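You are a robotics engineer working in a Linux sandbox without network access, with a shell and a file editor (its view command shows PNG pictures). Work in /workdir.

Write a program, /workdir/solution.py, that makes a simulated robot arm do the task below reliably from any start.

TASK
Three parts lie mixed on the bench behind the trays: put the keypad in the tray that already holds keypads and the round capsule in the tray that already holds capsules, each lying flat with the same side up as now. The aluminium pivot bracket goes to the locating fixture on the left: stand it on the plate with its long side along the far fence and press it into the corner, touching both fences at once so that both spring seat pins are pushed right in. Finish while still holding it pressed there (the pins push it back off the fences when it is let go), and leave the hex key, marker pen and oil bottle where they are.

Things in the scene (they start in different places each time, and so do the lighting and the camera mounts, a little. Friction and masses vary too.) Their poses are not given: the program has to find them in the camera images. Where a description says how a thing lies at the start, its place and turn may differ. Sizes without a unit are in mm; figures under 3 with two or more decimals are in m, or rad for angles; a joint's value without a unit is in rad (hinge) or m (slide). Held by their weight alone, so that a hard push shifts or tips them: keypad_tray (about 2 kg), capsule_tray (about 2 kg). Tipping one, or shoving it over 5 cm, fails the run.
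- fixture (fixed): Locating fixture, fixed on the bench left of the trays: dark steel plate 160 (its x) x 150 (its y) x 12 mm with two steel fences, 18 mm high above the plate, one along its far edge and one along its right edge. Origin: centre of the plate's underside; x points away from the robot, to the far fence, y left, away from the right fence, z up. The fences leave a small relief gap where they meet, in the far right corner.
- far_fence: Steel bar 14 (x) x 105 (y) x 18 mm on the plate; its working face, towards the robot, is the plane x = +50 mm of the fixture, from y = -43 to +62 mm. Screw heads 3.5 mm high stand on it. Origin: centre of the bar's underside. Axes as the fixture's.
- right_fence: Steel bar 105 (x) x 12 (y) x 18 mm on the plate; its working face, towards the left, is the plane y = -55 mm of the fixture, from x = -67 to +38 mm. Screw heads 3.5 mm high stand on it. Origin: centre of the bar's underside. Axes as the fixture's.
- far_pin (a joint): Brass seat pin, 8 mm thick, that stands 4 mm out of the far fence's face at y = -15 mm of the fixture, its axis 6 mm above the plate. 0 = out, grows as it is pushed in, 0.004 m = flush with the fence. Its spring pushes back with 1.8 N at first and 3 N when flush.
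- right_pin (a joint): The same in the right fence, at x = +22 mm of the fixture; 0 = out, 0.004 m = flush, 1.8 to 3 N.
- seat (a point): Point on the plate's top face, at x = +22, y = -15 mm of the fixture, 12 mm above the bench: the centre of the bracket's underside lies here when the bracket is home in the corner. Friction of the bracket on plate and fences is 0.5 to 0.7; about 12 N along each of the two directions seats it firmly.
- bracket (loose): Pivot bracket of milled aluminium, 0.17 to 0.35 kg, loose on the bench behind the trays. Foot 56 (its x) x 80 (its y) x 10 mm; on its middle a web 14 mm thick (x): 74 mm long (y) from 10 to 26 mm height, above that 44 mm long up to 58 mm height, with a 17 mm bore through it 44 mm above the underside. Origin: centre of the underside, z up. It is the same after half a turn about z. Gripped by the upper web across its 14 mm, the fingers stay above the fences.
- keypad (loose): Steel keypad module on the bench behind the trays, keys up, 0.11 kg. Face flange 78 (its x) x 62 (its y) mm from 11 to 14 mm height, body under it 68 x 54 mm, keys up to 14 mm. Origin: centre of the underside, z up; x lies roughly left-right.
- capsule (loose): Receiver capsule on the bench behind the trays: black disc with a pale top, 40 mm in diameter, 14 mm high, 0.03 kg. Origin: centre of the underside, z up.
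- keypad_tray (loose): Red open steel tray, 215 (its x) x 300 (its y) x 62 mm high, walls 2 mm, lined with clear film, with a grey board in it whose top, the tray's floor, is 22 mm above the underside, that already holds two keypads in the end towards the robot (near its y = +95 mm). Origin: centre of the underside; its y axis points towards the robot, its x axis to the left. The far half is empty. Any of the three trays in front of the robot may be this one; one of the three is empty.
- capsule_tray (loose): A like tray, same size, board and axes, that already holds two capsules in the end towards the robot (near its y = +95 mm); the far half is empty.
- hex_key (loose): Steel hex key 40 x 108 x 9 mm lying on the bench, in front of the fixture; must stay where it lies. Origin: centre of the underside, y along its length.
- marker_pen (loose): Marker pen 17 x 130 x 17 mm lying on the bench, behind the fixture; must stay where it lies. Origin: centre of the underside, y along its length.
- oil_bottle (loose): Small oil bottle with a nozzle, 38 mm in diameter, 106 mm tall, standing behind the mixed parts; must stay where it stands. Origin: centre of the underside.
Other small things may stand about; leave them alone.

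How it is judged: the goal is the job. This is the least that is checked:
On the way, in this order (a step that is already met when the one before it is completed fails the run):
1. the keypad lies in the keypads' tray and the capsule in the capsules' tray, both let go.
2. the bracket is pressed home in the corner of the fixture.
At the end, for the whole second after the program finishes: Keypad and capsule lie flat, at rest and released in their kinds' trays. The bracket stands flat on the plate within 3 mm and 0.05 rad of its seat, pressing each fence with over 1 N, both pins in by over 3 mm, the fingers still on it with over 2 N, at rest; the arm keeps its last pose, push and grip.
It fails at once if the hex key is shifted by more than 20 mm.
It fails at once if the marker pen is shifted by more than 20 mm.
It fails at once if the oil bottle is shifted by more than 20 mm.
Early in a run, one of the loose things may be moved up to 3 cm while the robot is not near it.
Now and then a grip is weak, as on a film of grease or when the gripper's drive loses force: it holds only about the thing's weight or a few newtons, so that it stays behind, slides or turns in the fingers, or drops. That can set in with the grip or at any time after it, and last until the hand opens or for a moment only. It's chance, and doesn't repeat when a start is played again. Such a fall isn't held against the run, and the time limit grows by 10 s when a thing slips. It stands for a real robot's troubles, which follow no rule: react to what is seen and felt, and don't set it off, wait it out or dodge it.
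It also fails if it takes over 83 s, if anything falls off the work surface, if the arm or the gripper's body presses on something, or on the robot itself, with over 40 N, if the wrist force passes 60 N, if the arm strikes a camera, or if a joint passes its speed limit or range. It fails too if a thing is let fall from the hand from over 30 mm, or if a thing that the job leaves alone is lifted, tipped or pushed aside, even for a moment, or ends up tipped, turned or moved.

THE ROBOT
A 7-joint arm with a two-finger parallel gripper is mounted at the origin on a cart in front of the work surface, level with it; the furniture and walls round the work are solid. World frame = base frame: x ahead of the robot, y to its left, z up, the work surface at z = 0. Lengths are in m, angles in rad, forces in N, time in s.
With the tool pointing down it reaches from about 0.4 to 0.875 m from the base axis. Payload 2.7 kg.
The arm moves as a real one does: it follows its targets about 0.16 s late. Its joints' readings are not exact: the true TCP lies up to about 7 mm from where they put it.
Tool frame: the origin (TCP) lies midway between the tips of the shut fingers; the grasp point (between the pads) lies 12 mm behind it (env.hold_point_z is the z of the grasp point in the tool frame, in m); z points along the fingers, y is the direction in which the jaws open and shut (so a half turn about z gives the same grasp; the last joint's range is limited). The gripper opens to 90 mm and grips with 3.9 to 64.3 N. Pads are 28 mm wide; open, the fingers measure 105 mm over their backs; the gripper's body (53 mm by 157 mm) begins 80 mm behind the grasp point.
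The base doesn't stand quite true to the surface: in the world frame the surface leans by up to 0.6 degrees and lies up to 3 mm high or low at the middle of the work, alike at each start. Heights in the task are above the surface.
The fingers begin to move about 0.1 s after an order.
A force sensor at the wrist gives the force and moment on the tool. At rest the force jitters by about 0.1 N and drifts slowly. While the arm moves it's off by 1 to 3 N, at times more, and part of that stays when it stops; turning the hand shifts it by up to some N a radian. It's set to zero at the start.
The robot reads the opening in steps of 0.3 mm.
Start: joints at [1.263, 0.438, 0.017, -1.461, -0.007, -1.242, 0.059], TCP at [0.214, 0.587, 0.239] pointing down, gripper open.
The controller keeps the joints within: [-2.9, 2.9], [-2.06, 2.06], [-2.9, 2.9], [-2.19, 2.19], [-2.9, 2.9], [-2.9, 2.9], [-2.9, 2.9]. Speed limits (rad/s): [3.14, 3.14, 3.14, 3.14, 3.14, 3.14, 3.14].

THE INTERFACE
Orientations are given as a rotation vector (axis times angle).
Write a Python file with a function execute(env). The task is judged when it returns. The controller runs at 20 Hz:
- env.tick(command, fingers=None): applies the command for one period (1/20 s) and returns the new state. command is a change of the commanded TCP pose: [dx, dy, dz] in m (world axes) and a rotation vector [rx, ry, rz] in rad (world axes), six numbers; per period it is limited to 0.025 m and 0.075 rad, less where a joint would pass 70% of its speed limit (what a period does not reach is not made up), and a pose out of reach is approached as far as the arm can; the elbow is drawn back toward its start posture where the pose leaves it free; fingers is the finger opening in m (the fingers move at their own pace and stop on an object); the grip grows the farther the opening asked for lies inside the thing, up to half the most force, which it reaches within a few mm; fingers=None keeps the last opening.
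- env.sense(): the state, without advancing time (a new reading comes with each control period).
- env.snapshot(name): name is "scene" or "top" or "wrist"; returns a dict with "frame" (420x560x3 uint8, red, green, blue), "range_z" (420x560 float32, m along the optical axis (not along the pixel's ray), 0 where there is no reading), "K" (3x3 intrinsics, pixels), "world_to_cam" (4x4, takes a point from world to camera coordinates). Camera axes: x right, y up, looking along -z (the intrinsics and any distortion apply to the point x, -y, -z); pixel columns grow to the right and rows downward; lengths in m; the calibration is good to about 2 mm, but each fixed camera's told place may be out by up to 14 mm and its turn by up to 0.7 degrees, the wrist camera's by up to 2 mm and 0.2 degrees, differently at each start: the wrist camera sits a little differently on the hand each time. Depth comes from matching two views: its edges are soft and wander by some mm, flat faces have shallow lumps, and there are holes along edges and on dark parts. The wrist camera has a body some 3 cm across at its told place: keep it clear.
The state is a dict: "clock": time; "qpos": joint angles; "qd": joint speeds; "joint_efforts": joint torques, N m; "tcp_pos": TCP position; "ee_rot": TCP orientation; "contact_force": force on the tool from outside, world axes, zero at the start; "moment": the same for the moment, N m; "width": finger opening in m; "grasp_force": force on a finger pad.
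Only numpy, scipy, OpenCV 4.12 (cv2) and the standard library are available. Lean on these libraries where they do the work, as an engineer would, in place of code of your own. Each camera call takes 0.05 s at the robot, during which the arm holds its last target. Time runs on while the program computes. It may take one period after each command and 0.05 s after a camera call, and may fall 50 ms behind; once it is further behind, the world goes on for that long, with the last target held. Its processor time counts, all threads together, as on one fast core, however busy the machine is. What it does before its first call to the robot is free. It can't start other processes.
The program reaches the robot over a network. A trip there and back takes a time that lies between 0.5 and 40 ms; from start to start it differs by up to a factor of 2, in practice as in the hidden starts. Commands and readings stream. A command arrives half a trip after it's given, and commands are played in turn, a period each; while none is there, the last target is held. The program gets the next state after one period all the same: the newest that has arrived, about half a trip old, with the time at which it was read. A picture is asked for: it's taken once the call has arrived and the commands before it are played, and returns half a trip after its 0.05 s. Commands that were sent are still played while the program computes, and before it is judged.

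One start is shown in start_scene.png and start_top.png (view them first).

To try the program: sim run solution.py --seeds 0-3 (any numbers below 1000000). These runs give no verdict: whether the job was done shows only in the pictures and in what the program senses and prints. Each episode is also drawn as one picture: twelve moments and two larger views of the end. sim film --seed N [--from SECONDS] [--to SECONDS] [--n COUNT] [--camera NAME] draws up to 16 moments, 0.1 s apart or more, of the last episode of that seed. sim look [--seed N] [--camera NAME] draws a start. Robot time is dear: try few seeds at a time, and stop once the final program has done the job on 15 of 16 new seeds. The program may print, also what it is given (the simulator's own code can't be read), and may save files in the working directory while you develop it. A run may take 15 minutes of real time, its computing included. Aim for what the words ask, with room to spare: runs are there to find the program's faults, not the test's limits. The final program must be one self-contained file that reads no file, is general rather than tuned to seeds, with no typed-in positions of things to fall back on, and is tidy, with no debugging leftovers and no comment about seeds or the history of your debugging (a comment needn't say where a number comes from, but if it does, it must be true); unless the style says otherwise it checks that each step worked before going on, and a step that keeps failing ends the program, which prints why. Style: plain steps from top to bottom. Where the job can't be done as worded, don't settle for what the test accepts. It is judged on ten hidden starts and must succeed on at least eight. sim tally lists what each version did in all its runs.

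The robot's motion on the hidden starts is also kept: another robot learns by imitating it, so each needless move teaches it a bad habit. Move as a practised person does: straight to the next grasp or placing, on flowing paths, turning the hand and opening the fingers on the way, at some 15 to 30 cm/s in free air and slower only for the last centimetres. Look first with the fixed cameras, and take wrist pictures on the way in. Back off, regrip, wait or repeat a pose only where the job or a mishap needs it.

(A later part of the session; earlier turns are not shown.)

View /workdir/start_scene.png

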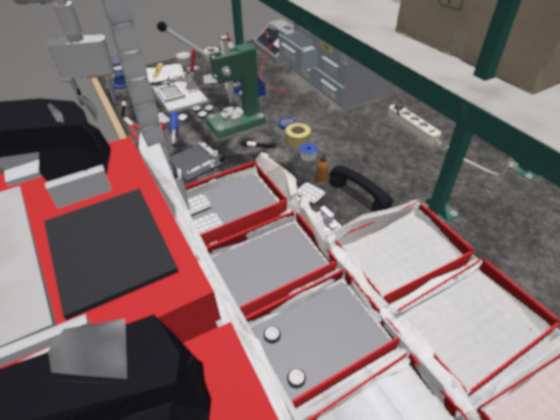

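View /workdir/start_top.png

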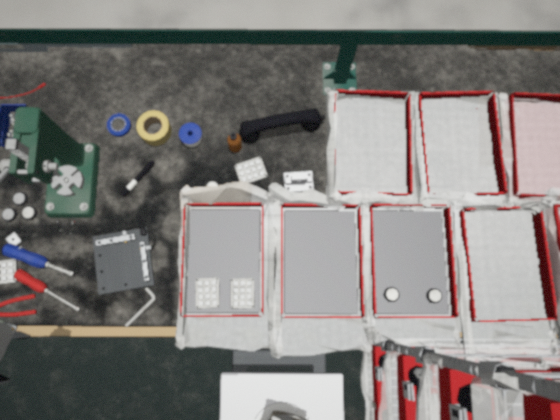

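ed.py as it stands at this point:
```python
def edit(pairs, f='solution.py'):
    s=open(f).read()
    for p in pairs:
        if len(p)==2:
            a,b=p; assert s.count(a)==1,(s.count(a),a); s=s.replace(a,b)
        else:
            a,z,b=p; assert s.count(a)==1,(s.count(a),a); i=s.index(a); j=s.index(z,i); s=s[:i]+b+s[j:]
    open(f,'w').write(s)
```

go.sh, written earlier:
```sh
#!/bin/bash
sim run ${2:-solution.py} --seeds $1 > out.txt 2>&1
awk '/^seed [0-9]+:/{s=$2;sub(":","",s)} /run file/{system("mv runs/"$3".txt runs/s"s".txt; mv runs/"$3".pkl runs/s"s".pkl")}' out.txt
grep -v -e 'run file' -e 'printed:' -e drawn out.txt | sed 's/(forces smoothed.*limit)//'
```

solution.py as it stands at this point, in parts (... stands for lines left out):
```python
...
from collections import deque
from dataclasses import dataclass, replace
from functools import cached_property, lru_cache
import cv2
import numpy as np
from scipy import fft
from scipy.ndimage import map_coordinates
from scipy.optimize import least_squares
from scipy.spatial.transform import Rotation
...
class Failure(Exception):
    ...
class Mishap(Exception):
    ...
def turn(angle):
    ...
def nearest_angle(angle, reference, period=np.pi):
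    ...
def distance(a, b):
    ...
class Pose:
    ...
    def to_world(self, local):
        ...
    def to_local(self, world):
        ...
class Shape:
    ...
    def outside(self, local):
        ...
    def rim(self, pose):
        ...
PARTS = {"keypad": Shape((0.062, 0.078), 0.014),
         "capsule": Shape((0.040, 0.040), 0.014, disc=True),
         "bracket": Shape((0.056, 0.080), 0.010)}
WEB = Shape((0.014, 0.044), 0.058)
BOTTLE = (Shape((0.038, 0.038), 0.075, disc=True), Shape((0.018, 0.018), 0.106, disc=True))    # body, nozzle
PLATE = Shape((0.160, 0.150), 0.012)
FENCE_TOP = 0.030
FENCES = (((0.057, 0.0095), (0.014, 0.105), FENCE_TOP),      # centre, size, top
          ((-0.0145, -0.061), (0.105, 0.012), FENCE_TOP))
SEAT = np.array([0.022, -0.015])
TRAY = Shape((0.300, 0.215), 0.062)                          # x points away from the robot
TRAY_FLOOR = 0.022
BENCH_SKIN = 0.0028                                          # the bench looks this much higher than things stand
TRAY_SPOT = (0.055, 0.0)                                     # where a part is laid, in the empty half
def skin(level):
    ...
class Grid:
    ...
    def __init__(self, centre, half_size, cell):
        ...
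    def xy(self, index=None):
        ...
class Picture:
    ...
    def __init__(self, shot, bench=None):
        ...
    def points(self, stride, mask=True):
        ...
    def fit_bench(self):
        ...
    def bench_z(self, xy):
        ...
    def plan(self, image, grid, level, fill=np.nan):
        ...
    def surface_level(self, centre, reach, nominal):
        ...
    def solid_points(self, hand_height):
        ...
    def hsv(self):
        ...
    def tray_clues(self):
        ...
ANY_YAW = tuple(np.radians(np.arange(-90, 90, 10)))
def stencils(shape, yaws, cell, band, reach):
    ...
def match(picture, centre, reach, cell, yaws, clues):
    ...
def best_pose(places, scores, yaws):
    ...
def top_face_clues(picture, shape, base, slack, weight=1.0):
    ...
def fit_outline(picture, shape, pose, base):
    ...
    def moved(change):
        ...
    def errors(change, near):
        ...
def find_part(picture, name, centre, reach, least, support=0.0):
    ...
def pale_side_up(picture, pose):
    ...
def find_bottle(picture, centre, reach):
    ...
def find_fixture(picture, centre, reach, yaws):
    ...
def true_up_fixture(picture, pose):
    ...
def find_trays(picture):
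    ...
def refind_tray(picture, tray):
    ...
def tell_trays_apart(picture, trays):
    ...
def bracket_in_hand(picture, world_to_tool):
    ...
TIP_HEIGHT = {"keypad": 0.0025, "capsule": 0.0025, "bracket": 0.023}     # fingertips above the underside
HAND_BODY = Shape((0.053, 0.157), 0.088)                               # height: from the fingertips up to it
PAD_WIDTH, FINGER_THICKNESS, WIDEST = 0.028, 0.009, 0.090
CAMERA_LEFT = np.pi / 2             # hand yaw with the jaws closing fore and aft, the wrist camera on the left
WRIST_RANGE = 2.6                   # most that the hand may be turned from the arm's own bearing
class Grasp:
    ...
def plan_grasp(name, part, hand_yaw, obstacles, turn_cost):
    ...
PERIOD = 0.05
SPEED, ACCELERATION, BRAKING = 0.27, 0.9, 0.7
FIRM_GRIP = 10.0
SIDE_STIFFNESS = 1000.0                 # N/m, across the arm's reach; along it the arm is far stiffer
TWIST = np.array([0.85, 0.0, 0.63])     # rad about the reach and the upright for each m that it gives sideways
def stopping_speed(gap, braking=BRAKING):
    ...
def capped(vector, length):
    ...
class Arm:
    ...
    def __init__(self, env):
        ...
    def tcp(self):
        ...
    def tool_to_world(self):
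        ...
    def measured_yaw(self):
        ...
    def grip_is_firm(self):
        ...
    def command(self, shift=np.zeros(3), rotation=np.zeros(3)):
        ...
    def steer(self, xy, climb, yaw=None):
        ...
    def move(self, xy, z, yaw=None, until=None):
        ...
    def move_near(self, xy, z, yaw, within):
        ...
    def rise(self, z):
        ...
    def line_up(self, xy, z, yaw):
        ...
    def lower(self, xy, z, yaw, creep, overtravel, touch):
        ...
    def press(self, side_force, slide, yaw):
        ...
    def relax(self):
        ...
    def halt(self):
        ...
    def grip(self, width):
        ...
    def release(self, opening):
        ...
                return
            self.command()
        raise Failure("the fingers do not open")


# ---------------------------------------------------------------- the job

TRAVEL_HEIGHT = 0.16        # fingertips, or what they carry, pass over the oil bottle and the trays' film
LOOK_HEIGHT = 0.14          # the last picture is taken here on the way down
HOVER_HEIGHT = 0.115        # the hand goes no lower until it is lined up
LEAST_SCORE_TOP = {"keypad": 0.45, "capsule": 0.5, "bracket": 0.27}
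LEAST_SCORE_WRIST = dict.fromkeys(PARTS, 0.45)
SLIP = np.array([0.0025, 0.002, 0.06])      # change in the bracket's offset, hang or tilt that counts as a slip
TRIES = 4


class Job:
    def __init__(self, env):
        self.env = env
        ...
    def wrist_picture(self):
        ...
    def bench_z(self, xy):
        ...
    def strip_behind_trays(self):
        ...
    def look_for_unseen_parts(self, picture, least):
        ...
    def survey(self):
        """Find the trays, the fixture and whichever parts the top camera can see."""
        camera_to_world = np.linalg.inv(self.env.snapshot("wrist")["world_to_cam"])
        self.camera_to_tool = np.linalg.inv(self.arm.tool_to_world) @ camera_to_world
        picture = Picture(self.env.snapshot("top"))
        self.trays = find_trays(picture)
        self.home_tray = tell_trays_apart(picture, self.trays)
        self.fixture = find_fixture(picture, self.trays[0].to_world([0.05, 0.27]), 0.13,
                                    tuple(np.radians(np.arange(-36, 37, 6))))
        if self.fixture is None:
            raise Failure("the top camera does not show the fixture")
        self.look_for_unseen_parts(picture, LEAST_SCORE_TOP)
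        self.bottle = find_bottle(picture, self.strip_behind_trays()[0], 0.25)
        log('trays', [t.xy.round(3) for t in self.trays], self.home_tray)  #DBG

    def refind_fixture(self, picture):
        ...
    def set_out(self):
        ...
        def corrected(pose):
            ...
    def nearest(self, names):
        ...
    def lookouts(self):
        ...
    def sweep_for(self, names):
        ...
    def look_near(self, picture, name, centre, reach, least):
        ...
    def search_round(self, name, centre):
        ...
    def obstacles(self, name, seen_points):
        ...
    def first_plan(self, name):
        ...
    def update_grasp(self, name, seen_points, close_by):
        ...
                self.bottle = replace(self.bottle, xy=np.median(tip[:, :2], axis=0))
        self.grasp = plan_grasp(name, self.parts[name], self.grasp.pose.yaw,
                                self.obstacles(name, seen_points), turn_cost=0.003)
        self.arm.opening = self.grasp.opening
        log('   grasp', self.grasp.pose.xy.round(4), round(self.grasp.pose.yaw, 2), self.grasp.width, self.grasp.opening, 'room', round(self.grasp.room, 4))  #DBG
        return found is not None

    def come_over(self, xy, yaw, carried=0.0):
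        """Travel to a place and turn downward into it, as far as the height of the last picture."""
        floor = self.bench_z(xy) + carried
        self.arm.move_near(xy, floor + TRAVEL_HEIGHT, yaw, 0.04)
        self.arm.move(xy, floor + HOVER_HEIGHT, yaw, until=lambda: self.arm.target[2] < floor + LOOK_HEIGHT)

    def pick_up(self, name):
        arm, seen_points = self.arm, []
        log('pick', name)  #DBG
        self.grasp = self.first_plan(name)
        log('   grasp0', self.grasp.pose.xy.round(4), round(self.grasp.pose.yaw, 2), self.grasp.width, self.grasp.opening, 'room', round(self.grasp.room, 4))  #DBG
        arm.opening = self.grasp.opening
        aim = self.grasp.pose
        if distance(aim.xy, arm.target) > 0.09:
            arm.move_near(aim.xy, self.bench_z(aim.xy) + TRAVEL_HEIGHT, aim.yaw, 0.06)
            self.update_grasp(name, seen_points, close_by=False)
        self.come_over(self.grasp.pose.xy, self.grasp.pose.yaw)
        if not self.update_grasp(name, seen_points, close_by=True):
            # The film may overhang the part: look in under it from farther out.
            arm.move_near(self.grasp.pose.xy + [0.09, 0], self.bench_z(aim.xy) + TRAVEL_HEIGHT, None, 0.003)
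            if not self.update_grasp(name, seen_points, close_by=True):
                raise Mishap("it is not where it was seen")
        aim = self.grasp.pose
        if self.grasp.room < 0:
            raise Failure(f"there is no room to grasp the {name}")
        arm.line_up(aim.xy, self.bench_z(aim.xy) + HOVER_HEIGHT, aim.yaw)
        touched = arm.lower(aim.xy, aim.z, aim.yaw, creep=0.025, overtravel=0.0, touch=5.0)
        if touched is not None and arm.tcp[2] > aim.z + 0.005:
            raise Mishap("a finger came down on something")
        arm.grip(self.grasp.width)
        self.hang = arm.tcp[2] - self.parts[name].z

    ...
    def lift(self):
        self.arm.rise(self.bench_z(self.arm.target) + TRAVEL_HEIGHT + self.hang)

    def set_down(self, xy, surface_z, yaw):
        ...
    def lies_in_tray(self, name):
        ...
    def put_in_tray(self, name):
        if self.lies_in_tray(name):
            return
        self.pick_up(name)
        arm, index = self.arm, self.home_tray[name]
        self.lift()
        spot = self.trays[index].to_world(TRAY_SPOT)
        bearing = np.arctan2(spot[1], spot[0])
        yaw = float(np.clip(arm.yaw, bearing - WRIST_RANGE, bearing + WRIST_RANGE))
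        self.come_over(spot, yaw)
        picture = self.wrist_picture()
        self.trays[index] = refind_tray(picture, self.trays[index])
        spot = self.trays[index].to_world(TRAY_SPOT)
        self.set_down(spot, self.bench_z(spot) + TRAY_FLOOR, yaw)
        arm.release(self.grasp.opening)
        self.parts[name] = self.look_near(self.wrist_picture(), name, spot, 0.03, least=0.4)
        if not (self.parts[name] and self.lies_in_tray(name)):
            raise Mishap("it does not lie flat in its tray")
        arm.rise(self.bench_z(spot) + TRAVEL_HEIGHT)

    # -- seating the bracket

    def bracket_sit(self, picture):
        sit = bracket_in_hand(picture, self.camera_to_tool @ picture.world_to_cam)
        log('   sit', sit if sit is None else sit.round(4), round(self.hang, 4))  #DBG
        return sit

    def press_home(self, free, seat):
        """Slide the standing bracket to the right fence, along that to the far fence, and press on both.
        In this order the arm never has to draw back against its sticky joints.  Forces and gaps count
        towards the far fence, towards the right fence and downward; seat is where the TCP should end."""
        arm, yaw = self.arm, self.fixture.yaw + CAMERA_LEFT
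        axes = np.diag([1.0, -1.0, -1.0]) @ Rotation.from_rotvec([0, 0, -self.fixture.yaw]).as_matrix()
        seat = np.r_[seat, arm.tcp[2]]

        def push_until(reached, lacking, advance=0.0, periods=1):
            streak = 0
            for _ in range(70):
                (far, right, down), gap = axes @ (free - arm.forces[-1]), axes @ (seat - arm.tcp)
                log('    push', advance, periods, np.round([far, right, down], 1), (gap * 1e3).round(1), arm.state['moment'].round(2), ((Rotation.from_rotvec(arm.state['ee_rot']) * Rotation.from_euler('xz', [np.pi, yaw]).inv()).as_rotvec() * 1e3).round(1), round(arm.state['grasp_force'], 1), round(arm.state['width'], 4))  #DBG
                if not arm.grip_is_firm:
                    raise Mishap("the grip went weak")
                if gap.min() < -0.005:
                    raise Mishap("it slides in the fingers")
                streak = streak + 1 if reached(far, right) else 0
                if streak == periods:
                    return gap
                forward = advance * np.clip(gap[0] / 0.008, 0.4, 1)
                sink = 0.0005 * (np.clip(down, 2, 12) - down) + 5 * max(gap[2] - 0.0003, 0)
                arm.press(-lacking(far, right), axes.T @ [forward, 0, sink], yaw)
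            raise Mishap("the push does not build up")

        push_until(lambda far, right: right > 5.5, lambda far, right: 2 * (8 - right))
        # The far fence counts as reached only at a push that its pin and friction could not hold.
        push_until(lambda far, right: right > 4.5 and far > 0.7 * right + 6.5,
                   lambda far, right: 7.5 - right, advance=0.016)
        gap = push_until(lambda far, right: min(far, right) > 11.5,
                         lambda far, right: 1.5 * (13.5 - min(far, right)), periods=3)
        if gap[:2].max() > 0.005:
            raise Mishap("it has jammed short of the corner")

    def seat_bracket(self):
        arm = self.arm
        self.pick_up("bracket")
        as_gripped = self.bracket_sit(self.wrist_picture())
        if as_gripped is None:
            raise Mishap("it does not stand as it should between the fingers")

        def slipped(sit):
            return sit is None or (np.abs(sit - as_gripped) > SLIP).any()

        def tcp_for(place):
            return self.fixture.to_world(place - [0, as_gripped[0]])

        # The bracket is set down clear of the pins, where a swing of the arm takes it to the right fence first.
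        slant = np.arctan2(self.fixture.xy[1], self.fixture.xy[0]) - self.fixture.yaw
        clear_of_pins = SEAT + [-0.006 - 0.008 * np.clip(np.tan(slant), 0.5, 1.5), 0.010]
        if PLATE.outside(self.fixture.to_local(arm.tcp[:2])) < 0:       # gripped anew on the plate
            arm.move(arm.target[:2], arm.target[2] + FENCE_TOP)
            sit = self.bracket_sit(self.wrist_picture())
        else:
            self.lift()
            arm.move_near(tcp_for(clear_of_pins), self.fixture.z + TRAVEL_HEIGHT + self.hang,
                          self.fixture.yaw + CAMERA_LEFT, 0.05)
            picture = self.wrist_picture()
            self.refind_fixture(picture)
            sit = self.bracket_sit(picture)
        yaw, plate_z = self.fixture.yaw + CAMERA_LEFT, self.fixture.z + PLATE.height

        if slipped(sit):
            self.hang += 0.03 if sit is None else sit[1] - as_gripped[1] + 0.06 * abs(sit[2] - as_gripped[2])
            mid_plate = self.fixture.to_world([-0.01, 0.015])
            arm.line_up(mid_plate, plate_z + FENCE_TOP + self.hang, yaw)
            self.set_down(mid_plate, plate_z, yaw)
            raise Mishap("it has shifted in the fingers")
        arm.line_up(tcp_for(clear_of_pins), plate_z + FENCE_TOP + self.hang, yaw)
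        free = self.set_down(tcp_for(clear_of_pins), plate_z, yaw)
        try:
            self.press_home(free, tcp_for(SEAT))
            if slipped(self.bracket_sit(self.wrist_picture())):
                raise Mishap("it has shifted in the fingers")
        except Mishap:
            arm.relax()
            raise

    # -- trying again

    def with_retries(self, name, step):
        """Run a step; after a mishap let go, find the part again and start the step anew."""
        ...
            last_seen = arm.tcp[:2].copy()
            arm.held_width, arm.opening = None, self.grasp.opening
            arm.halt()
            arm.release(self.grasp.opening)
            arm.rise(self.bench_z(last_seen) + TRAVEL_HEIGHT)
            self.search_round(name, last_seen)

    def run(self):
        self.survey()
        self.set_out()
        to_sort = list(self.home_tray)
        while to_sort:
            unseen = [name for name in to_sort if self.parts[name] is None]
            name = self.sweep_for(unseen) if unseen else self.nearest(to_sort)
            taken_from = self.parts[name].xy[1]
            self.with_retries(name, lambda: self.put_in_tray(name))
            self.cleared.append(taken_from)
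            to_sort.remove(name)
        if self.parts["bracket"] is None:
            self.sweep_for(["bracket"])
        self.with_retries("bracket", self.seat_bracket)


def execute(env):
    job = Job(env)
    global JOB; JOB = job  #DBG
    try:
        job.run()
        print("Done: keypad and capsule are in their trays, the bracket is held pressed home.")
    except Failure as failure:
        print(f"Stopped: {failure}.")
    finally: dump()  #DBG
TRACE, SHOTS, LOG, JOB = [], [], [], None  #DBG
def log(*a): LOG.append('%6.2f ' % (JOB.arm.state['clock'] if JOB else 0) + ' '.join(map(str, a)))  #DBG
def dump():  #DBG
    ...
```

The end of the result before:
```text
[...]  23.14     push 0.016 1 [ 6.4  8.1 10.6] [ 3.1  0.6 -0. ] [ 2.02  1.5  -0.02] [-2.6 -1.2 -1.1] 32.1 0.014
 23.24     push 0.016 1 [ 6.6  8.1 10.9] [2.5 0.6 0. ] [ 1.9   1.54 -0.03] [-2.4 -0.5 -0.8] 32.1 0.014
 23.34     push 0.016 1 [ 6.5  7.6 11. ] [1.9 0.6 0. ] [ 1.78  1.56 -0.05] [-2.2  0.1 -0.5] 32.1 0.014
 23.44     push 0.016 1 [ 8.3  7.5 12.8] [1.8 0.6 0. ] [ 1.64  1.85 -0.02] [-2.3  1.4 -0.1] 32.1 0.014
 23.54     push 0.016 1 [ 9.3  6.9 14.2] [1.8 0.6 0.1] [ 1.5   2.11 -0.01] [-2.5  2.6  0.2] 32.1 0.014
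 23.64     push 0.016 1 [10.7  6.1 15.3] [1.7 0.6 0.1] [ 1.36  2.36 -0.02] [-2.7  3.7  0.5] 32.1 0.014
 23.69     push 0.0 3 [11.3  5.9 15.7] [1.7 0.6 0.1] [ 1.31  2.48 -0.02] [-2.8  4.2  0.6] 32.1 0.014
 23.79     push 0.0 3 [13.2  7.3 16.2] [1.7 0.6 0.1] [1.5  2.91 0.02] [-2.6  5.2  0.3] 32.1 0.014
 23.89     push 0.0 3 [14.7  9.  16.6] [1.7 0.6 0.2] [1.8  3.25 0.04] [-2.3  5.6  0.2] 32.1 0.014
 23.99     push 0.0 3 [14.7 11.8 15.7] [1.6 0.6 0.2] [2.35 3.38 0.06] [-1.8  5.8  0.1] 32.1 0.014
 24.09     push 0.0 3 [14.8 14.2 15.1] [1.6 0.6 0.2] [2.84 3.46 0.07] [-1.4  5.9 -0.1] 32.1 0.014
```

```bash
cd /workdir; python3 - <<'E'
from ed import edit
edit([
('''                forward = advance * np.clip(gap[0] / 0.008, 0.4, 1)
''','''                forward = advance * np.clip(gap[0] / 0.009, 0.35, 1) - 0.0015 * max(far - 13, 0)
'''),
('np.clip(down, 2, 12)','np.clip(down, 2, 10)'),
('lambda far, right: 7.5 - right, advance=0.016','lambda far, right: 9 - right, advance=0.016'),
('far > 0.7 * right + 6.5','far > 0.7 * right + 6'),
('1.5 * (13.5 - min(far, right))','1.3 * (13.5 - min(far, right))'),
])
E
cat > inject.txt <<'E'

_execute = execute
class Dropper:
    """Test only: lets go of the n-th gripped part for a moment, some time after the grip."""
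    def __init__(s, env):
        s.e, s.n, s.t0, s.was, s.left = env, 0, None, False, 4
        s.sense, s.snapshot = env.sense, env.snapshot
    def tick(s, c, f=None):
        a = JOB.arm
        if a.held_width and not s.was:
            s.n += 1
            if s.n == WHICH: s.t0 = a.state['clock']; s.w = a.held_width
        s.was = bool(a.held_width)
        if s.t0 and a.state['clock'] > s.t0 + DELAY and s.left:
            s.left -= 1; f = s.w + 0.003; log('INJECT', a.tcp.round(3))
        return s.e.tick(c, f)
def execute(env): _execute(Dropper(env))
E
t(){ (cat solution.py inject.txt; echo "WHICH,DELAY=$2,$3") > inj.py; ./go.sh $1-$1 inj.py; grep -e INJECT runs/s$1.txt | head -1; grep -A22 MISHAP runs/s$1.txt | grep -v push| cut -c1-130; }; t 20 1 1.0; t 21 2 0.6; t 22 3 1.2
```

```text
seed 20: ran (34.37 s)
  peaks : {'wrist_N': 25.56, 'joint_speed': 0.37}
    capsule: the part slipped out of the fingers; trying again
    Done: keypad and capsule are in their trays, the bracket is held pressed home.
1 run
  6.04 INJECT [0.647 0.056 0.163]
  6.49 MISHAP capsule the part slipped out of the fingers
  7.39   picture [ 0.593 -0.087  0.175]
  7.39    find capsule support 0.0 score 0.26 [0.652 0.025]
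  7.39    find capsule support 0.022 score 0.32 [ 0.7   -0.065]
  7.97   picture [ 0.655 -0.052  0.172]
  7.97    find capsule support 0.0 score 0.51 [ 0.634 -0.023]
  7.97      -> [ 0.6302 -0.02  ] 0.0 0.0038
  7.97 pick capsule
  7.97    grasp0 [ 0.6302 -0.02  ] 0.43 0.04 0.06 room 0.01
  8.56   picture [ 0.664 -0.037  0.161]
  8.56    find capsule support 0.0 score 0.52 [ 0.633 -0.023]
  8.56      -> [ 0.6301 -0.0192] 0.0 0.0039
  8.56    tray score 0.36 [0.448 0.149] [0. 4.]
  8.56    tray score 0.57 [ 0.432 -0.103] [-8. -4.]
  8.56    bottle [0.7651 0.0774] [0.7637 0.0705] 7
  8.56    grasp [ 0.6301 -0.0192] 0.17 0.04 0.06 room 0.0193
 10.99    grip 0.039 32.2 [ 0.6303 -0.0189  0.0075] [ 2.1  0.4 18.8]
 13.09   picture [ 0.512 -0.308  0.165]
 13.09    tray score 0.63 [ 0.434 -0.331] [-12.   8.]
 14.62    set down -0.7 [ 4.91377439 -1.05954072 -0.04583156] [3.9 0.  9.4]
 14.88   picture [ 0.49  -0.33   0.027]
 14.88    find capsule support 0.022 score 0.71 [ 0.495 -0.331]
 14.88      -> [ 0.4935 -0.3312] 0.0 0.0251
seed 21: ran (28.81 s)
  peaks : {'wrist_N': 28.49, 'joint_speed': 0.27}
    keypad: the part slipped out of the fingers; trying again
    Done: keypad and capsule are in their trays, the bracket is held pressed home.
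1 run
 11.18 INJECT [ 0.678 -0.037  0.09 ]
 10.93 MISHAP keypad the part slipped out of the fingers
 11.18 INJECT [ 0.678 -0.037  0.09 ]
 11.22 INJECT [ 0.678 -0.037  0.098]
 11.28 INJECT [ 0.679 -0.037  0.105]
 11.32 INJECT [ 0.679 -0.037  0.11 ]
 11.47   picture [ 0.679 -0.037  0.116]
 11.47    find keypad support 0.0 score 0.96 [ 0.672 -0.037]
 11.47      -> [ 0.6716 -0.0353] -0.304 0.0045
 11.47 pick keypad
 11.47    grasp0 [ 0.6716 -0.0353] 1.27 0.062 0.082 room 0.0169
 11.47   picture [ 0.679 -0.037  0.116]
 11.47    find keypad support 0.0 score 1.00 [ 0.675 -0.035]
 11.47      -> [ 0.6716 -0.0353] -0.304 0.0045
 11.47    tray score 0.21 [ 0.453 -0.102] [0. 0.]
 11.47    grasp [ 0.6716 -0.0353] 1.27 0.062 0.082 room 0.0169
 13.23    grip 0.0614 32.2 [ 0.6722 -0.035   0.0097] [-0.2  0.2  2.2]
 15.33   picture [ 0.521 -0.31   0.165]
 15.33    tray score 0.58 [ 0.443 -0.35 ] [-4. -8.]
 16.87    set down -1.2 [ 0.0306898  -0.09169842 -0.94153558] [-0.5  0.5  2.3]
 17.12   picture [ 0.498 -0.35   0.029]
 17.12    find keypad support 0.022 score 0.59 [ 0.504 -0.347]
 17.12      -> [ 0.4991 -0.3495] -0.302 0.0252
 17.69 pick bracket
seed 22: ran (30.1 s)
  peaks : {'wrist_N': 13.7, 'joint_speed': 0.24}
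    bracket: the part slipped out of the fingers; trying again
    Stopped: cannot find the bracket lying flat.
1 run
 19.40 INJECT [0.64  0.129 0.188]
 19.85 MISHAP bracket the part slipped out of the fingers
 20.75   picture [0.571 0.272 0.18 ]
 20.75    find bracket support 0.022 score 0.28 [0.465 0.259]
 20.75    find bracket support 0.0 score 0.22 [0.594 0.196]
 20.75    find bracket support 0.012 score 0.17 [0.705 0.178]
 21.34   picture [0.635 0.232 0.17 ]
 21.34    find bracket support 0.022 score 0.12 [0.609 0.181]
 21.34    find bracket support 0.0 score 0.23 [0.594 0.22 ]
 21.34    find bracket support 0.012 score 0.34 [0.705 0.169]
 22.19   picture [0.607 0.172 0.168]
 22.19    find bracket support 0.022 score 0.20 [0.615 0.145]
 22.19    find bracket support 0.0 score 0.30 [0.561 0.256]
 22.19    find bracket support 0.012 score 0.36 [0.705 0.169]
 22.94   picture [0.535 0.204 0.171]
 22.94    find bracket support 0.022 score 0.19 [0.48  0.142]
 22.94    find bracket support 0.0 score 0.23 [0.507 0.154]
 22.94    find bracket support 0.012 score 0.27 [0.705 0.178]
 23.68   picture [0.566 0.307 0.173]
 23.68    find bracket support 0.022 score 0.36 [0.561 0.262]
 23.68    find bracket support 0.0 score 0.11 [0.618 0.232]
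 23.68    find bracket support 0.012 score 0.16 [0.552 0.229]
 24.73   picture [0.668 0.195 0.192]
 24.73    find bracket support 0.0 score 0.29 [0.595 0.148]
```

```bash
cd /workdir; python3 tr.py s22 >/dev/null; cp sh.png a.png; python3 tr.py s21 10.2 11.5 1; grep -B8 MISHAP runs/s21.txt
```

View /workdir/a.png

```text
10.22 [681.6 -36.9  11.3] [-0.9 -0.5 -3.1] rot [ 0.2 -1.   0.5] [ 0.1 -0.6 -0.4] [-0.02 -0.   -0.01] 0.0821 0.0
10.28 [681.4 -36.9  10.1] [-0.7 -0.5 -1.9] rot [ 0.2 -0.6  0.4] [ 0.2  0.2 -0.3] [-0.01  0.01 -0.  ] 0.0815 0.0
10.32 [681.3 -37.    9.7] [-0.6 -0.4 -1.4] rot [ 0.2 -0.5  0.3] [ 0.5  0.2 -0.2] [-0.01  0.01  0.01] 0.078 0.0
10.38 [681.3 -37.    9.5] [-0.6 -0.4 -1.2] rot [ 0.1 -0.5  0.2] [ 0.4  0.3 -0.1] [-0.    0.01  0.  ] 0.0728 0.0
10.43 [681.2 -37.    9.2] [-0.5 -0.4 -1. ] rot [ 0.1 -0.3  0.1] [ 0.3  0.2 -0.1] [-0.01  0.01  0.  ] 0.0669 0.0
10.47 [681.1 -37.    9. ] [-0.4 -0.4 -0.8] rot [0.1 0.  0.1] [ 1. -0.  2.] [ 0.02 -0.05  0.  ] 0.0614 32.5
10.53 [681.1 -37.1   9. ] [-0.4 -0.3 -0.8] rot [-0.   0.2  0.1] [-1.1  0.2  4.6] [0.07 0.25 0.01] 0.0614 32.2
10.57 [681.2 -37.1   9. ] [-0.5 -0.3  1.5] rot [-0.2  0.2  0.2] [-1.1  0.7  7.1] [0.11 0.33 0.01] 0.0614 32.2
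10.62 [681.3 -37.2   9. ] [-0.6 -0.2  6. ] rot [-0.3  0.2  0.2] [-1.3  0.8  9.3] [0.15 0.41 0.01] 0.0614 32.2
10.68 [681.3 -37.2   8.7] [-0.7 -0.2 13.1] rot [-0.4  0.4  0.2] [ 1.8 -0.2  0.8] [-0.04 -0.2   0.01] 0.0617 18.0
10.72 [681.2 -37.1   8.6] [-0.5 -0.3 22.2] rot [-0.2  0.7  0.1] [ 0.7 -0.1  0.8] [-0.02 -0.07  0.02] 0.0617 9.4
10.78 [680.8 -37.    9.5] [-0.1 -0.4 32.5] rot [-0.   1.8 -0. ] [ 1.3  0.1 -1. ] [-0.01 -0.1   0.01] 0.062 8.7
10.82 [678.9 -36.9  13.1] [ 1.8 -0.5 42.4] rot [ 0.2  6.5 -0.1] [-0.1 -0.2 -1.6] [-0.01 -0.03 -0.01] 0.062 8.6
10.88 [676.8 -37.   19.5] [ 3.9 -0.4 49.5] rot [ 0.2 10.6 -0.1] [ 1.4  0.5 -1.9] [-0.01 -0.08  0.  ] 0.0582 0.0
10.93 [675.4 -37.   28.8] [ 5.3 -0.4 53.7] rot [ 0.2 13.3 -0.2] [-1.   0.7 -0.9] [-0.01  0.04  0.  ] 0.0541 0.0
10.97 [675.5 -37.1  40.5] [ 5.2 -0.3 53.3] rot [ 0.2 12.7 -0.3] [-1.4  1.2 -0.1] [-0.02  0.01 -0.01] 0.0527 0.0
11.03 [676.1 -37.1  53.4] [ 4.6 -0.3 49.4] rot [ 0.1 11.1 -0.2] [-0.9  0.6 -0.6] [-0.   -0.01 -0.01] 0.0524 0.0
11.07 [676.9 -37.1  66.5] [ 3.8 -0.3 43. ] rot [-0.   9.3 -0.2] [-0.5 -0.2  0.8] [-0.01 -0.01 -0.01] 0.0527 0.0
11.12 [677.5 -37.1  78.8] [ 3.2 -0.3 35.2] rot [-0.1  7.5 -0.1] [ 1.  -0.3 -0.2] [-0.02 -0.01 -0.02] 0.0562 0.0
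11.18 [678.  -37.2  89.5] [ 2.7 -0.2 26.7] rot [-0.1  6.  -0.1] [ 1.2 -0.9 -0. ] [-0.01  0.01 -0.01] 0.0614 0.0
11.22 [678.3 -37.2  98.3] [ 2.4 -0.2 18. ] rot [-0.2  5.1 -0.1] [-0.1  0.6  0.3] [-0.02 -0.   -0.01] 0.0669 0.0
11.28 [678.6 -37.1 105.1] [ 2.1 -0.3 11.2] rot [-0.1  4.3 -0.1] [ 0.8 -0.5 -0.2] [-0.01  0.02  0.01] 0.073 0.0
11.32 [679.1 -37.1 109.8] [ 1.6 -0.3  8.7] rot [-0.1  3.1 -0.1] [0.6 0.  0.6] [-0.01 -0.01 -0.01] 0.078 0.0
11.38 [679.5 -37.1 112.7] [ 1.1 -0.3 10.3] rot [-0.   2.4 -0. ] [0.4 0.1 0.6] [ 0.   -0.    0.01] 0.0768 0.0
11.43 [679.6 -37.  114.4] [ 1.1 -0.4 15.3] rot [ 0.1  2.8 -0.1] [ 0.1  0.2 -0.3] [-0.01 -0.    0.01] 0.0725 0.0
11.47 [679.3 -37.  116.3] [-0.8 -0.3 22.4] rot [ 0.2  4.  -0.1] [-0.2  0.3 -1.2] [-0.    0.02  0.02] 0.0675 0.0
gaps [(1.79, 0.13), (2.33, 0.13), (2.71, 0.13), (5.54, 0.13), (7.33, 0.13), (8.81, 0.13), (9.19, 0.13), (11.47, 0.21), (15.33, 0.13), (17.12, 0.12), (19.39, 0.13), (19.77, 0.13), (21.01, 0.13), (22.94, 0.13), (26.82, 0.13)]
  8.81      -> [ 0.6815 -0.0366] -0.289 0.0046
  8.81    grasp [ 0.6815 -0.0366] 1.28 0.062 0.082 room 0.0269
  9.19   picture [ 0.661 -0.015  0.167]
  9.19    find keypad support 0.0 score 1.00 [ 0.681 -0.037]
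  9.19      -> [ 0.6807 -0.0374] -0.294 0.0045
  9.19    tray score 0.26 [ 0.449 -0.102] [-4.  0.]
  9.19    grasp [ 0.6807 -0.0374] 1.28 0.062 0.082 room 0.0261
 10.53    grip 0.0614 32.2 [ 0.6811 -0.0371  0.009 ] [-1.1  0.2  4.6]
 10.93 MISHAP keypad the part slipped out of the fingers
```

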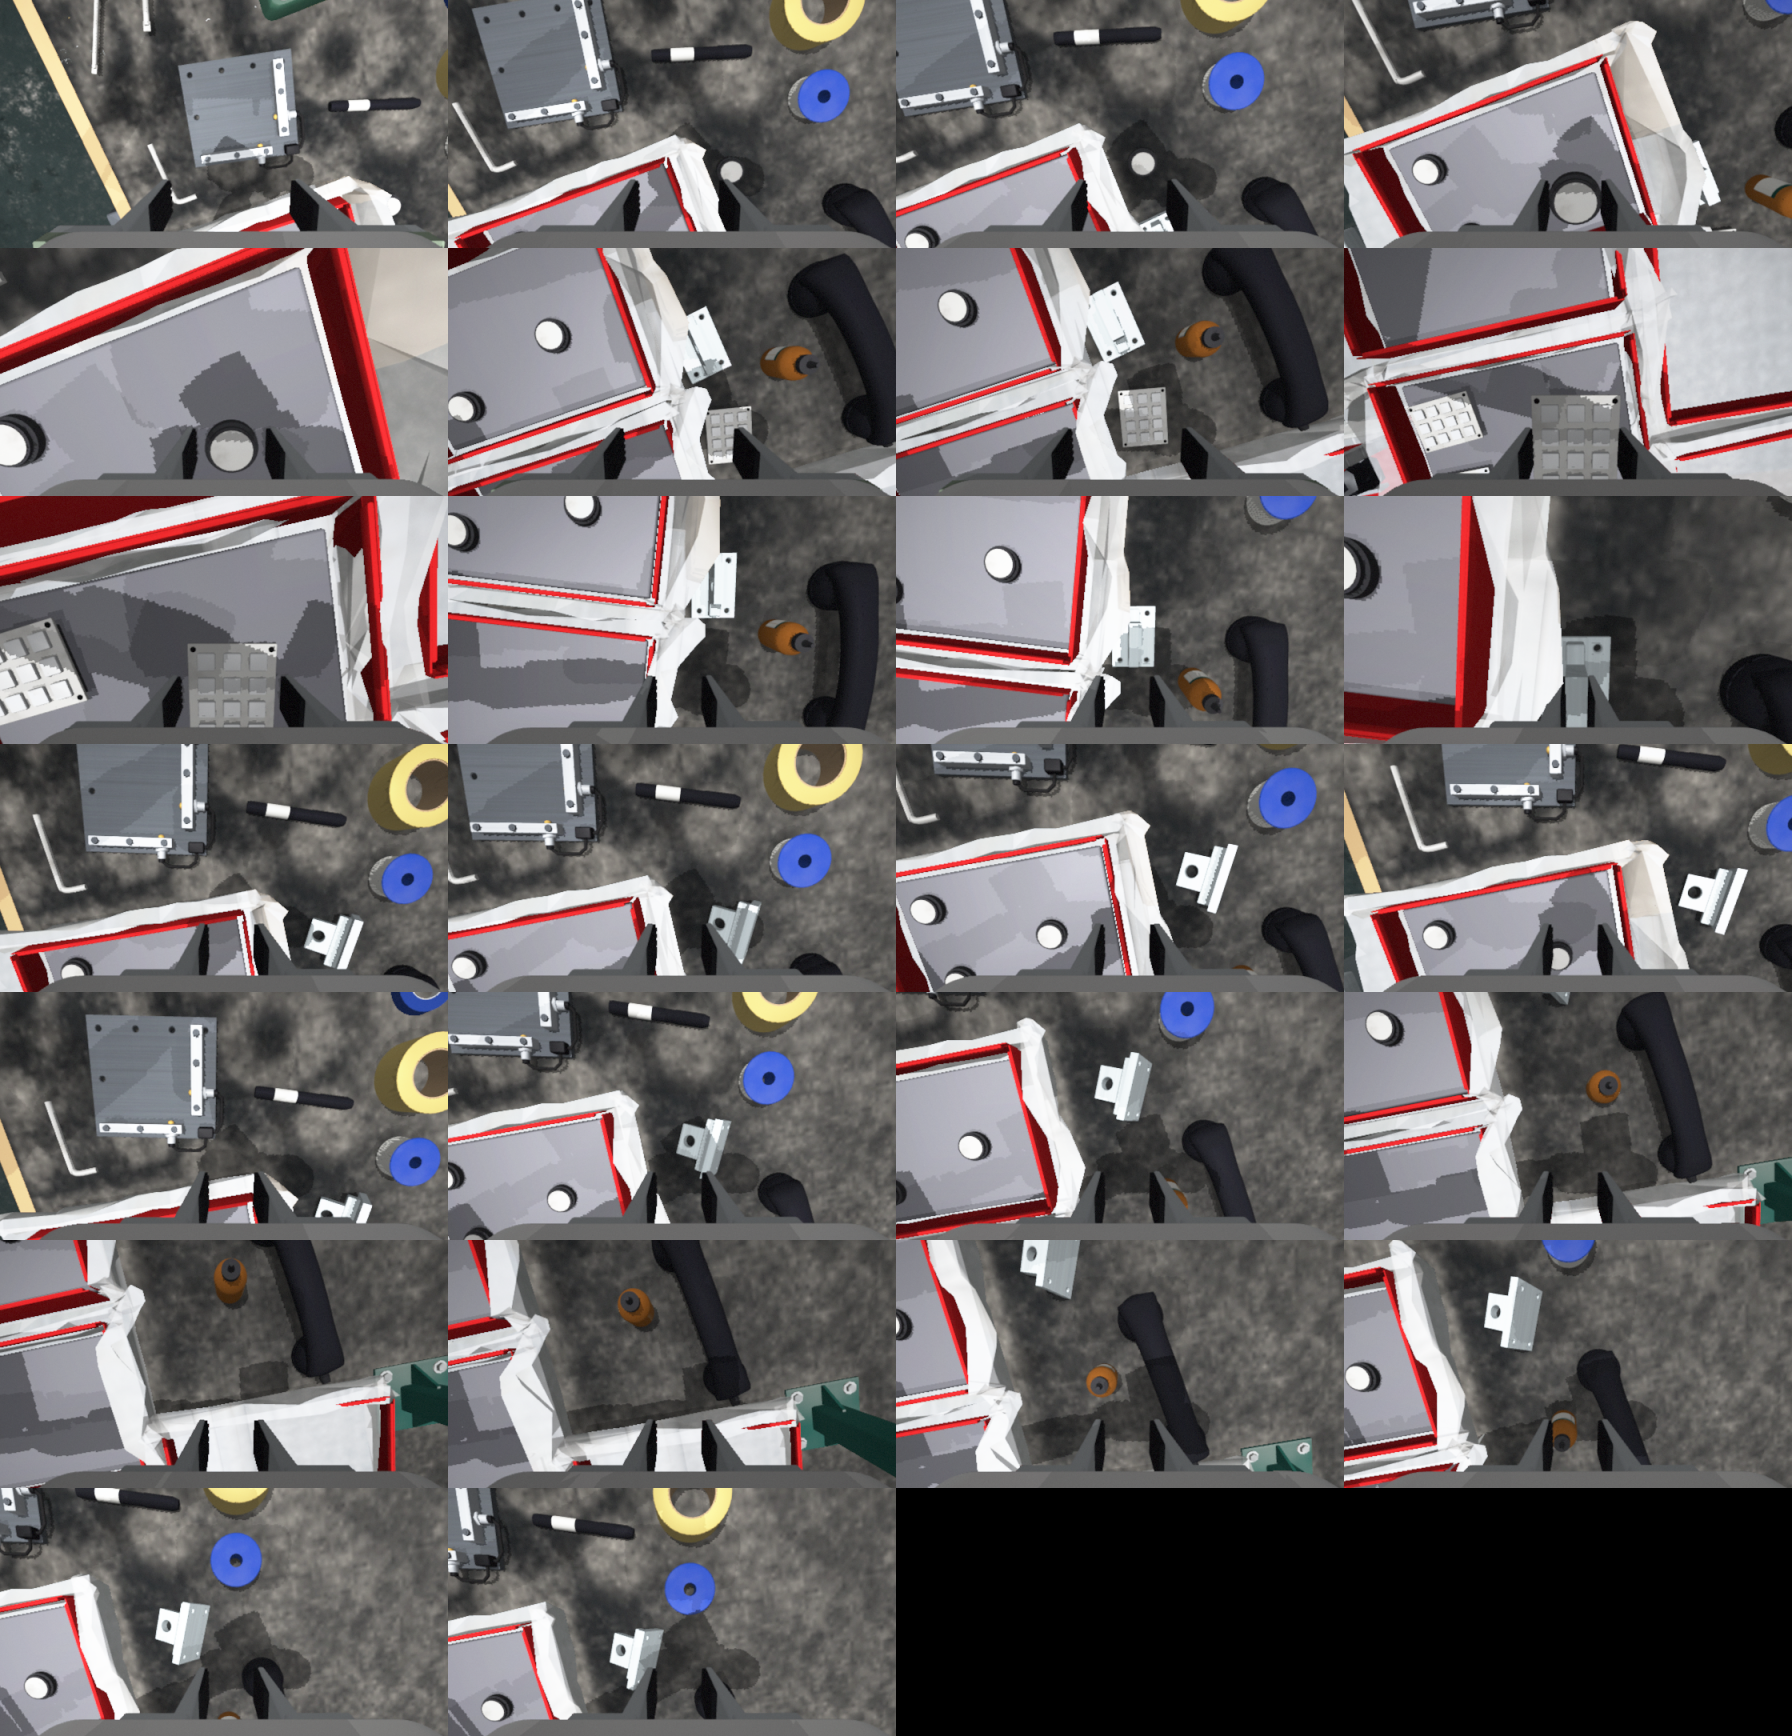

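```bash
cd /workdir; python3 - <<'E'
from ed import edit
edit([
('TRAVEL_HEIGHT = 0.16 ','''LEAST_SCORE_TOP''','''TRAVEL_HEIGHT = 0.16        # of the empty hand's fingertips
CARRY_HEIGHT = 0.13         # of a carried part's underside: just over the trays' film
LEAST_SCORE_TOP'''[:-15]),
('''    def come_over(self''','''    def pick_up''','''    def come_over(self, xy, height, yaw):
        """Travel to a place at this height and round the corner into the way down, where the last picture is due."""
        z = self.bench_z(xy) + height
        self.arm.move_near(xy, z, yaw, 0.04)
        self.arm.move(xy, z - 0.045, yaw, until=lambda: self.arm.target[2] < z - 0.02)

'''),
('self.come_over(self.grasp.pose.xy, self.grasp.pose.yaw)','self.come_over(self.grasp.pose.xy, TRAVEL_HEIGHT, self.grasp.pose.yaw)'),
('self.bench_z(aim.xy) + HOVER_HEIGHT, aim.yaw)','self.bench_z(aim.xy) + BOTTLE[1].height + 0.01, aim.yaw)'),
('self.bench_z(self.arm.target) + TRAVEL_HEIGHT + self.hang','self.bench_z(self.arm.target) + CARRY_HEIGHT + self.hang'),
('self.come_over(spot, yaw)','self.come_over(spot, CARRY_HEIGHT + self.hang, yaw)'),
('self.fixture.z + TRAVEL_HEIGHT + self.hang','self.fixture.z + CARRY_HEIGHT + self.hang'),
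('SLIP = np.array([0.0025, 0.002, 0.06])','SLIP = np.array([0.002, 0.0015, 0.06])'),
('''        if as_gripped is None:
            raise Mishap("it does not stand as it should between the fingers")
''','''        if as_gripped is None:      # the film hides the foot
            as_gripped = np.array([0.0, self.hang, 0.0])
'''),
('''        axes = np.diag([1.0, -1.0, -1.0]) @ Rotation.from_rotvec([0, 0, -self.fixture.yaw]).as_matrix()
        seat =''','''        axes = self.pressing_axes()
        seat ='''),
('''    def press_home''','''    def pressing_axes(self):
        """Rows: the directions towards the far fence, towards the right fence, and down."""
        return np.diag([1.0, -1.0, -1.0]) @ Rotation.from_rotvec([0, 0, -self.fixture.yaw]).as_matrix()

    def press_home'''),
('''sticky joints.  Forces and gaps count
        towards the far fence, towards the right fence and downward; seat is where the TCP should end."""''','''sticky joints.
        free is the force felt in free air, and seat is where the TCP should end."""'''),
('''                raise Mishap("it has shifted in the fingers")
        except Mishap:
            arm.relax()
            raise
''','''                raise Mishap("it has shifted in the fingers")
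            arm.command()
            far, right, _ = self.pressing_axes() @ (free - arm.forces[-1])
            if min(far, right) < 9 or not arm.grip_is_firm:
                raise Mishap("the push has faded")
        except Mishap:
            arm.relax()
            raise
        print(f"bracket: held home with {far:.0f} N towards the far fence and {right:.0f} N towards the right one")
'''),
('''        arm.rise(self.bench_z(spot) + TRAVEL_HEIGHT)
''','''        print(f"{name}: lies flat in its tray")
        arm.rise(self.bench_z(spot) + TRAVEL_HEIGHT)
'''),
('''        if self.lies_in_tray(name):
            return
''','''        if self.lies_in_tray(name):
            print(f"{name}: has come to lie flat in its tray")
            return
'''),
('''    def run(self):''','''    finally: dump''','''
def execute(env):
    job = Job(env)
    global JOB; JOB = job  #DBG
    try:
        # 1. Look with the top camera, and start towards the parts.
        job.survey()
        job.set_out()

        # 2. Keypad and capsule go to their trays; a hidden one is searched for and taken first.
        to_sort = ["keypad", "capsule"]
        while to_sort:
            unseen = [name for name in to_sort if job.parts[name] is None]
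            name = job.sweep_for(unseen) if unseen else job.nearest(to_sort)
            job.cleared.append(job.parts[name].xy[1])
            job.with_retries(name, lambda: job.put_in_tray(name))
            to_sort.remove(name)

        # 3. The bracket goes to the fixture, and stays pressed into its corner.
        if job.parts["bracket"] is None:
            job.sweep_for(["bracket"])
        job.with_retries("bracket", job.seat_bracket)
    except Failure as failure:
        print(f"Stopped: {failure}.")
'''),
])
E
grep -n "LOOK_HEIGHT\|HOVER_HEIGHT" solution.py
t(){ (cat solution.py inject.txt; echo "WHICH,DELAY=$2,$3") > inj.py; ./go.sh $1-$1 inj.py; grep -e INJECT runs/s$1.txt | head -1; grep -A16 MISHAP runs/s$1.txt | grep -v push| cut -c1-130; }; t 5 2 1.45; t 23 3 1.75; t 24 3 0.55
```

```text
seed 5: ran (23.08 s)
  peaks : {'wrist_N': 36.42, 'joint_speed': 0.34}
    capsule: lies flat in its tray
    keypad: the part slipped out of the fingers; trying again
    keypad: the fingers did not close on the part as expected; trying again
    keypad: the fingers did not close on the part as expected; trying again
    Stopped: keypad: the fingers did not close on the part as expected, time after time.
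1 run
 12.51 INJECT [ 0.622 -0.072  0.14 ]
 12.96 MISHAP keypad the part slipped out of the fingers
 13.86   picture [ 0.553 -0.212  0.169]
 13.86    find keypad support 0.022 score 0.86 [ 0.539 -0.143]
 13.86      -> [ 0.5406 -0.1424] -0.567 0.0259
 13.86 pick keypad
 13.86    grasp0 [ 0.5331 -0.1542] 1.0 0.062 0.074 room 0.0077
 14.25   picture [ 0.566 -0.172  0.168]
 14.25    find keypad support 0.022 score 0.82 [ 0.541 -0.142]
 14.25      -> [ 0.5395 -0.146 ] -0.492 0.026
 14.25    tray score 0.79 [ 0.438 -0.095] [ 0. -4.]
 14.25    tray score 0.27 [ 0.474 -0.349] [ 36. -12.]
 14.25    grasp [ 0.5329 -0.1583] 1.08 0.062 0.074 room 0.0081
 16.03    grip 0.057 29.8 [ 0.5338 -0.1572  0.0308] [-2.7  2.7 13.8]
 16.03 MISHAP keypad the fingers did not close on the part as expected
 16.78   picture [ 0.529 -0.157  0.077]
 16.78    find keypad support 0.022 score 0.83 [ 0.542 -0.142]
 16.78      -> [ 0.5435 -0.1478] -0.355 0.0255
 16.78 pick keypad
 16.78    grasp0 [ 0.5386 -0.1609] 1.22 0.062 0.074 room 0.0013
 16.78   picture [ 0.529 -0.157  0.077]
 16.78    find keypad support 0.022 score 0.85 [ 0.54  -0.142]
 16.78      -> [ 0.5353 -0.145 ] -0.365 0.0256
 16.78    tray score 0.63 [ 0.442 -0.087] [4. 8.]
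 16.78    tray score 0.01 [ 0.438 -0.313] [ 0. 24.]
 16.78    grasp [ 0.5353 -0.145 ] 1.21 0.062 0.074 room 0.0089
 18.61    grip 0.0538 32.2 [ 0.5361 -0.1448  0.0309] [-0.3  0.   4.5]
 18.61 MISHAP keypad the fingers did not close on the part as expected
 19.36   picture [ 0.531 -0.143  0.074]
 19.36    find keypad support 0.022 score 0.85 [ 0.54  -0.139]
 19.36      -> [ 0.5455 -0.136 ] -0.367 0.0255
 19.36 pick keypad
 19.36    grasp0 [ 0.5405 -0.1491] 1.2 0.062 0.074 room 0.0041
 19.36   picture [ 0.531 -0.143  0.074]
 19.36    find keypad support 0.022 score 0.88 [ 0.54  -0.139]
 19.36      -> [ 0.5454 -0.1363] -0.377 0.0257
 19.36    tray score 0.62 [ 0.442 -0.083] [0. 4.]
 19.36    grasp [ 0.5402 -0.1493] 1.19 0.062 0.074 room 0.004
 21.18    grip 0.0538 32.2 [ 0.5406 -0.1494  0.031 ] [-0.7 -0.5  4. ]
 21.18 MISHAP keypad the fingers did not close on the part as expected
seed 23: ran (30.95 s)
  peaks : {'wrist_N': 14.65, 'joint_speed': 0.21}
    capsule: lies flat in its tray
    keypad: lies flat in its tray
    bracket: the part slipped out of the fingers; trying again
    Stopped: cannot find the bracket lying flat.
1 run
 20.05 INJECT [0.593 0.166 0.164]
 20.50 MISHAP bracket the part slipped out of the fingers
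 21.40   picture [0.525 0.307 0.169]
 21.40    find bracket support 0.022 score 0.16 [0.516 0.24 ]
 21.40    find bracket support 0.0 score 0.32 [0.471 0.273]
 21.40    find bracket support 0.012 score 0.23 [0.522 0.24 ]
 21.99   picture [0.589 0.267 0.174]
 21.99    find bracket support 0.022 score 0.07 [0.645 0.183]
 21.99    find bracket support 0.0 score 0.32 [0.501 0.27 ]
 21.99    find bracket support 0.012 score 0.22 [0.525 0.213]
 22.84   picture [0.561 0.207 0.169]
 22.84    find bracket support 0.022 score 0.16 [0.624 0.159]
 22.84    find bracket support 0.0 score 0.26 [0.6   0.216]
 22.84    find bracket support 0.012 score 0.26 [0.633 0.234]
 23.59   picture [0.49  0.239 0.171]
 23.59    find bracket support 0.022 score 0.21 [0.51  0.198]
 23.59    find bracket support 0.0 score 0.30 [0.489 0.27 ]
 23.59    find bracket support 0.012 score 0.19 [0.555 0.258]
seed 24: ran (33.58 s, 0.07 s of it while the program computed)
  peaks : {'wrist_N': 28.07, 'joint_speed': 0.26}
    capsule: lies flat in its tray
    keypad: lies flat in its tray
    bracket: the part slipped out of the fingers; trying again
    bracket: held home with 18 N towards the far fence and 17 N towards the right one
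1 run
 20.93 INJECT [0.667 0.1   0.072]
 21.38 MISHAP bracket the part slipped out of the fingers
 22.28   picture [0.643 0.163 0.176]
 22.28    find bracket support 0.0 score 0.33 [0.6   0.249]
 22.28    find bracket support 0.022 score 0.28 [0.606 0.171]
 22.87   picture [0.709 0.126 0.172]
 22.87    find bracket support 0.0 score 0.40 [0.675 0.09 ]
 22.87    find bracket support 0.022 score 0.32 [0.609 0.105]
 23.71   picture [0.678 0.065 0.168]
 23.71    find bracket support 0.0 score 0.81 [0.672 0.087]
 23.71      -> [0.6716 0.0882] -0.256 0.0046
 23.71 pick bracket
 23.71    grasp0 [0.6716 0.0882] 1.31 0.014 0.034 room 0.043
 24.19   picture [0.658 0.053 0.166]
 24.19    find bracket support 0.0 score 0.79 [0.672 0.088]
 24.19      -> [0.6714 0.0889] -0.261 0.0045
 24.19    tray score 0.73 [0.45  0.156] [0. 0.]
 24.19    bottle [0.7604 0.1646] [0.7594 0.1638] 8
```

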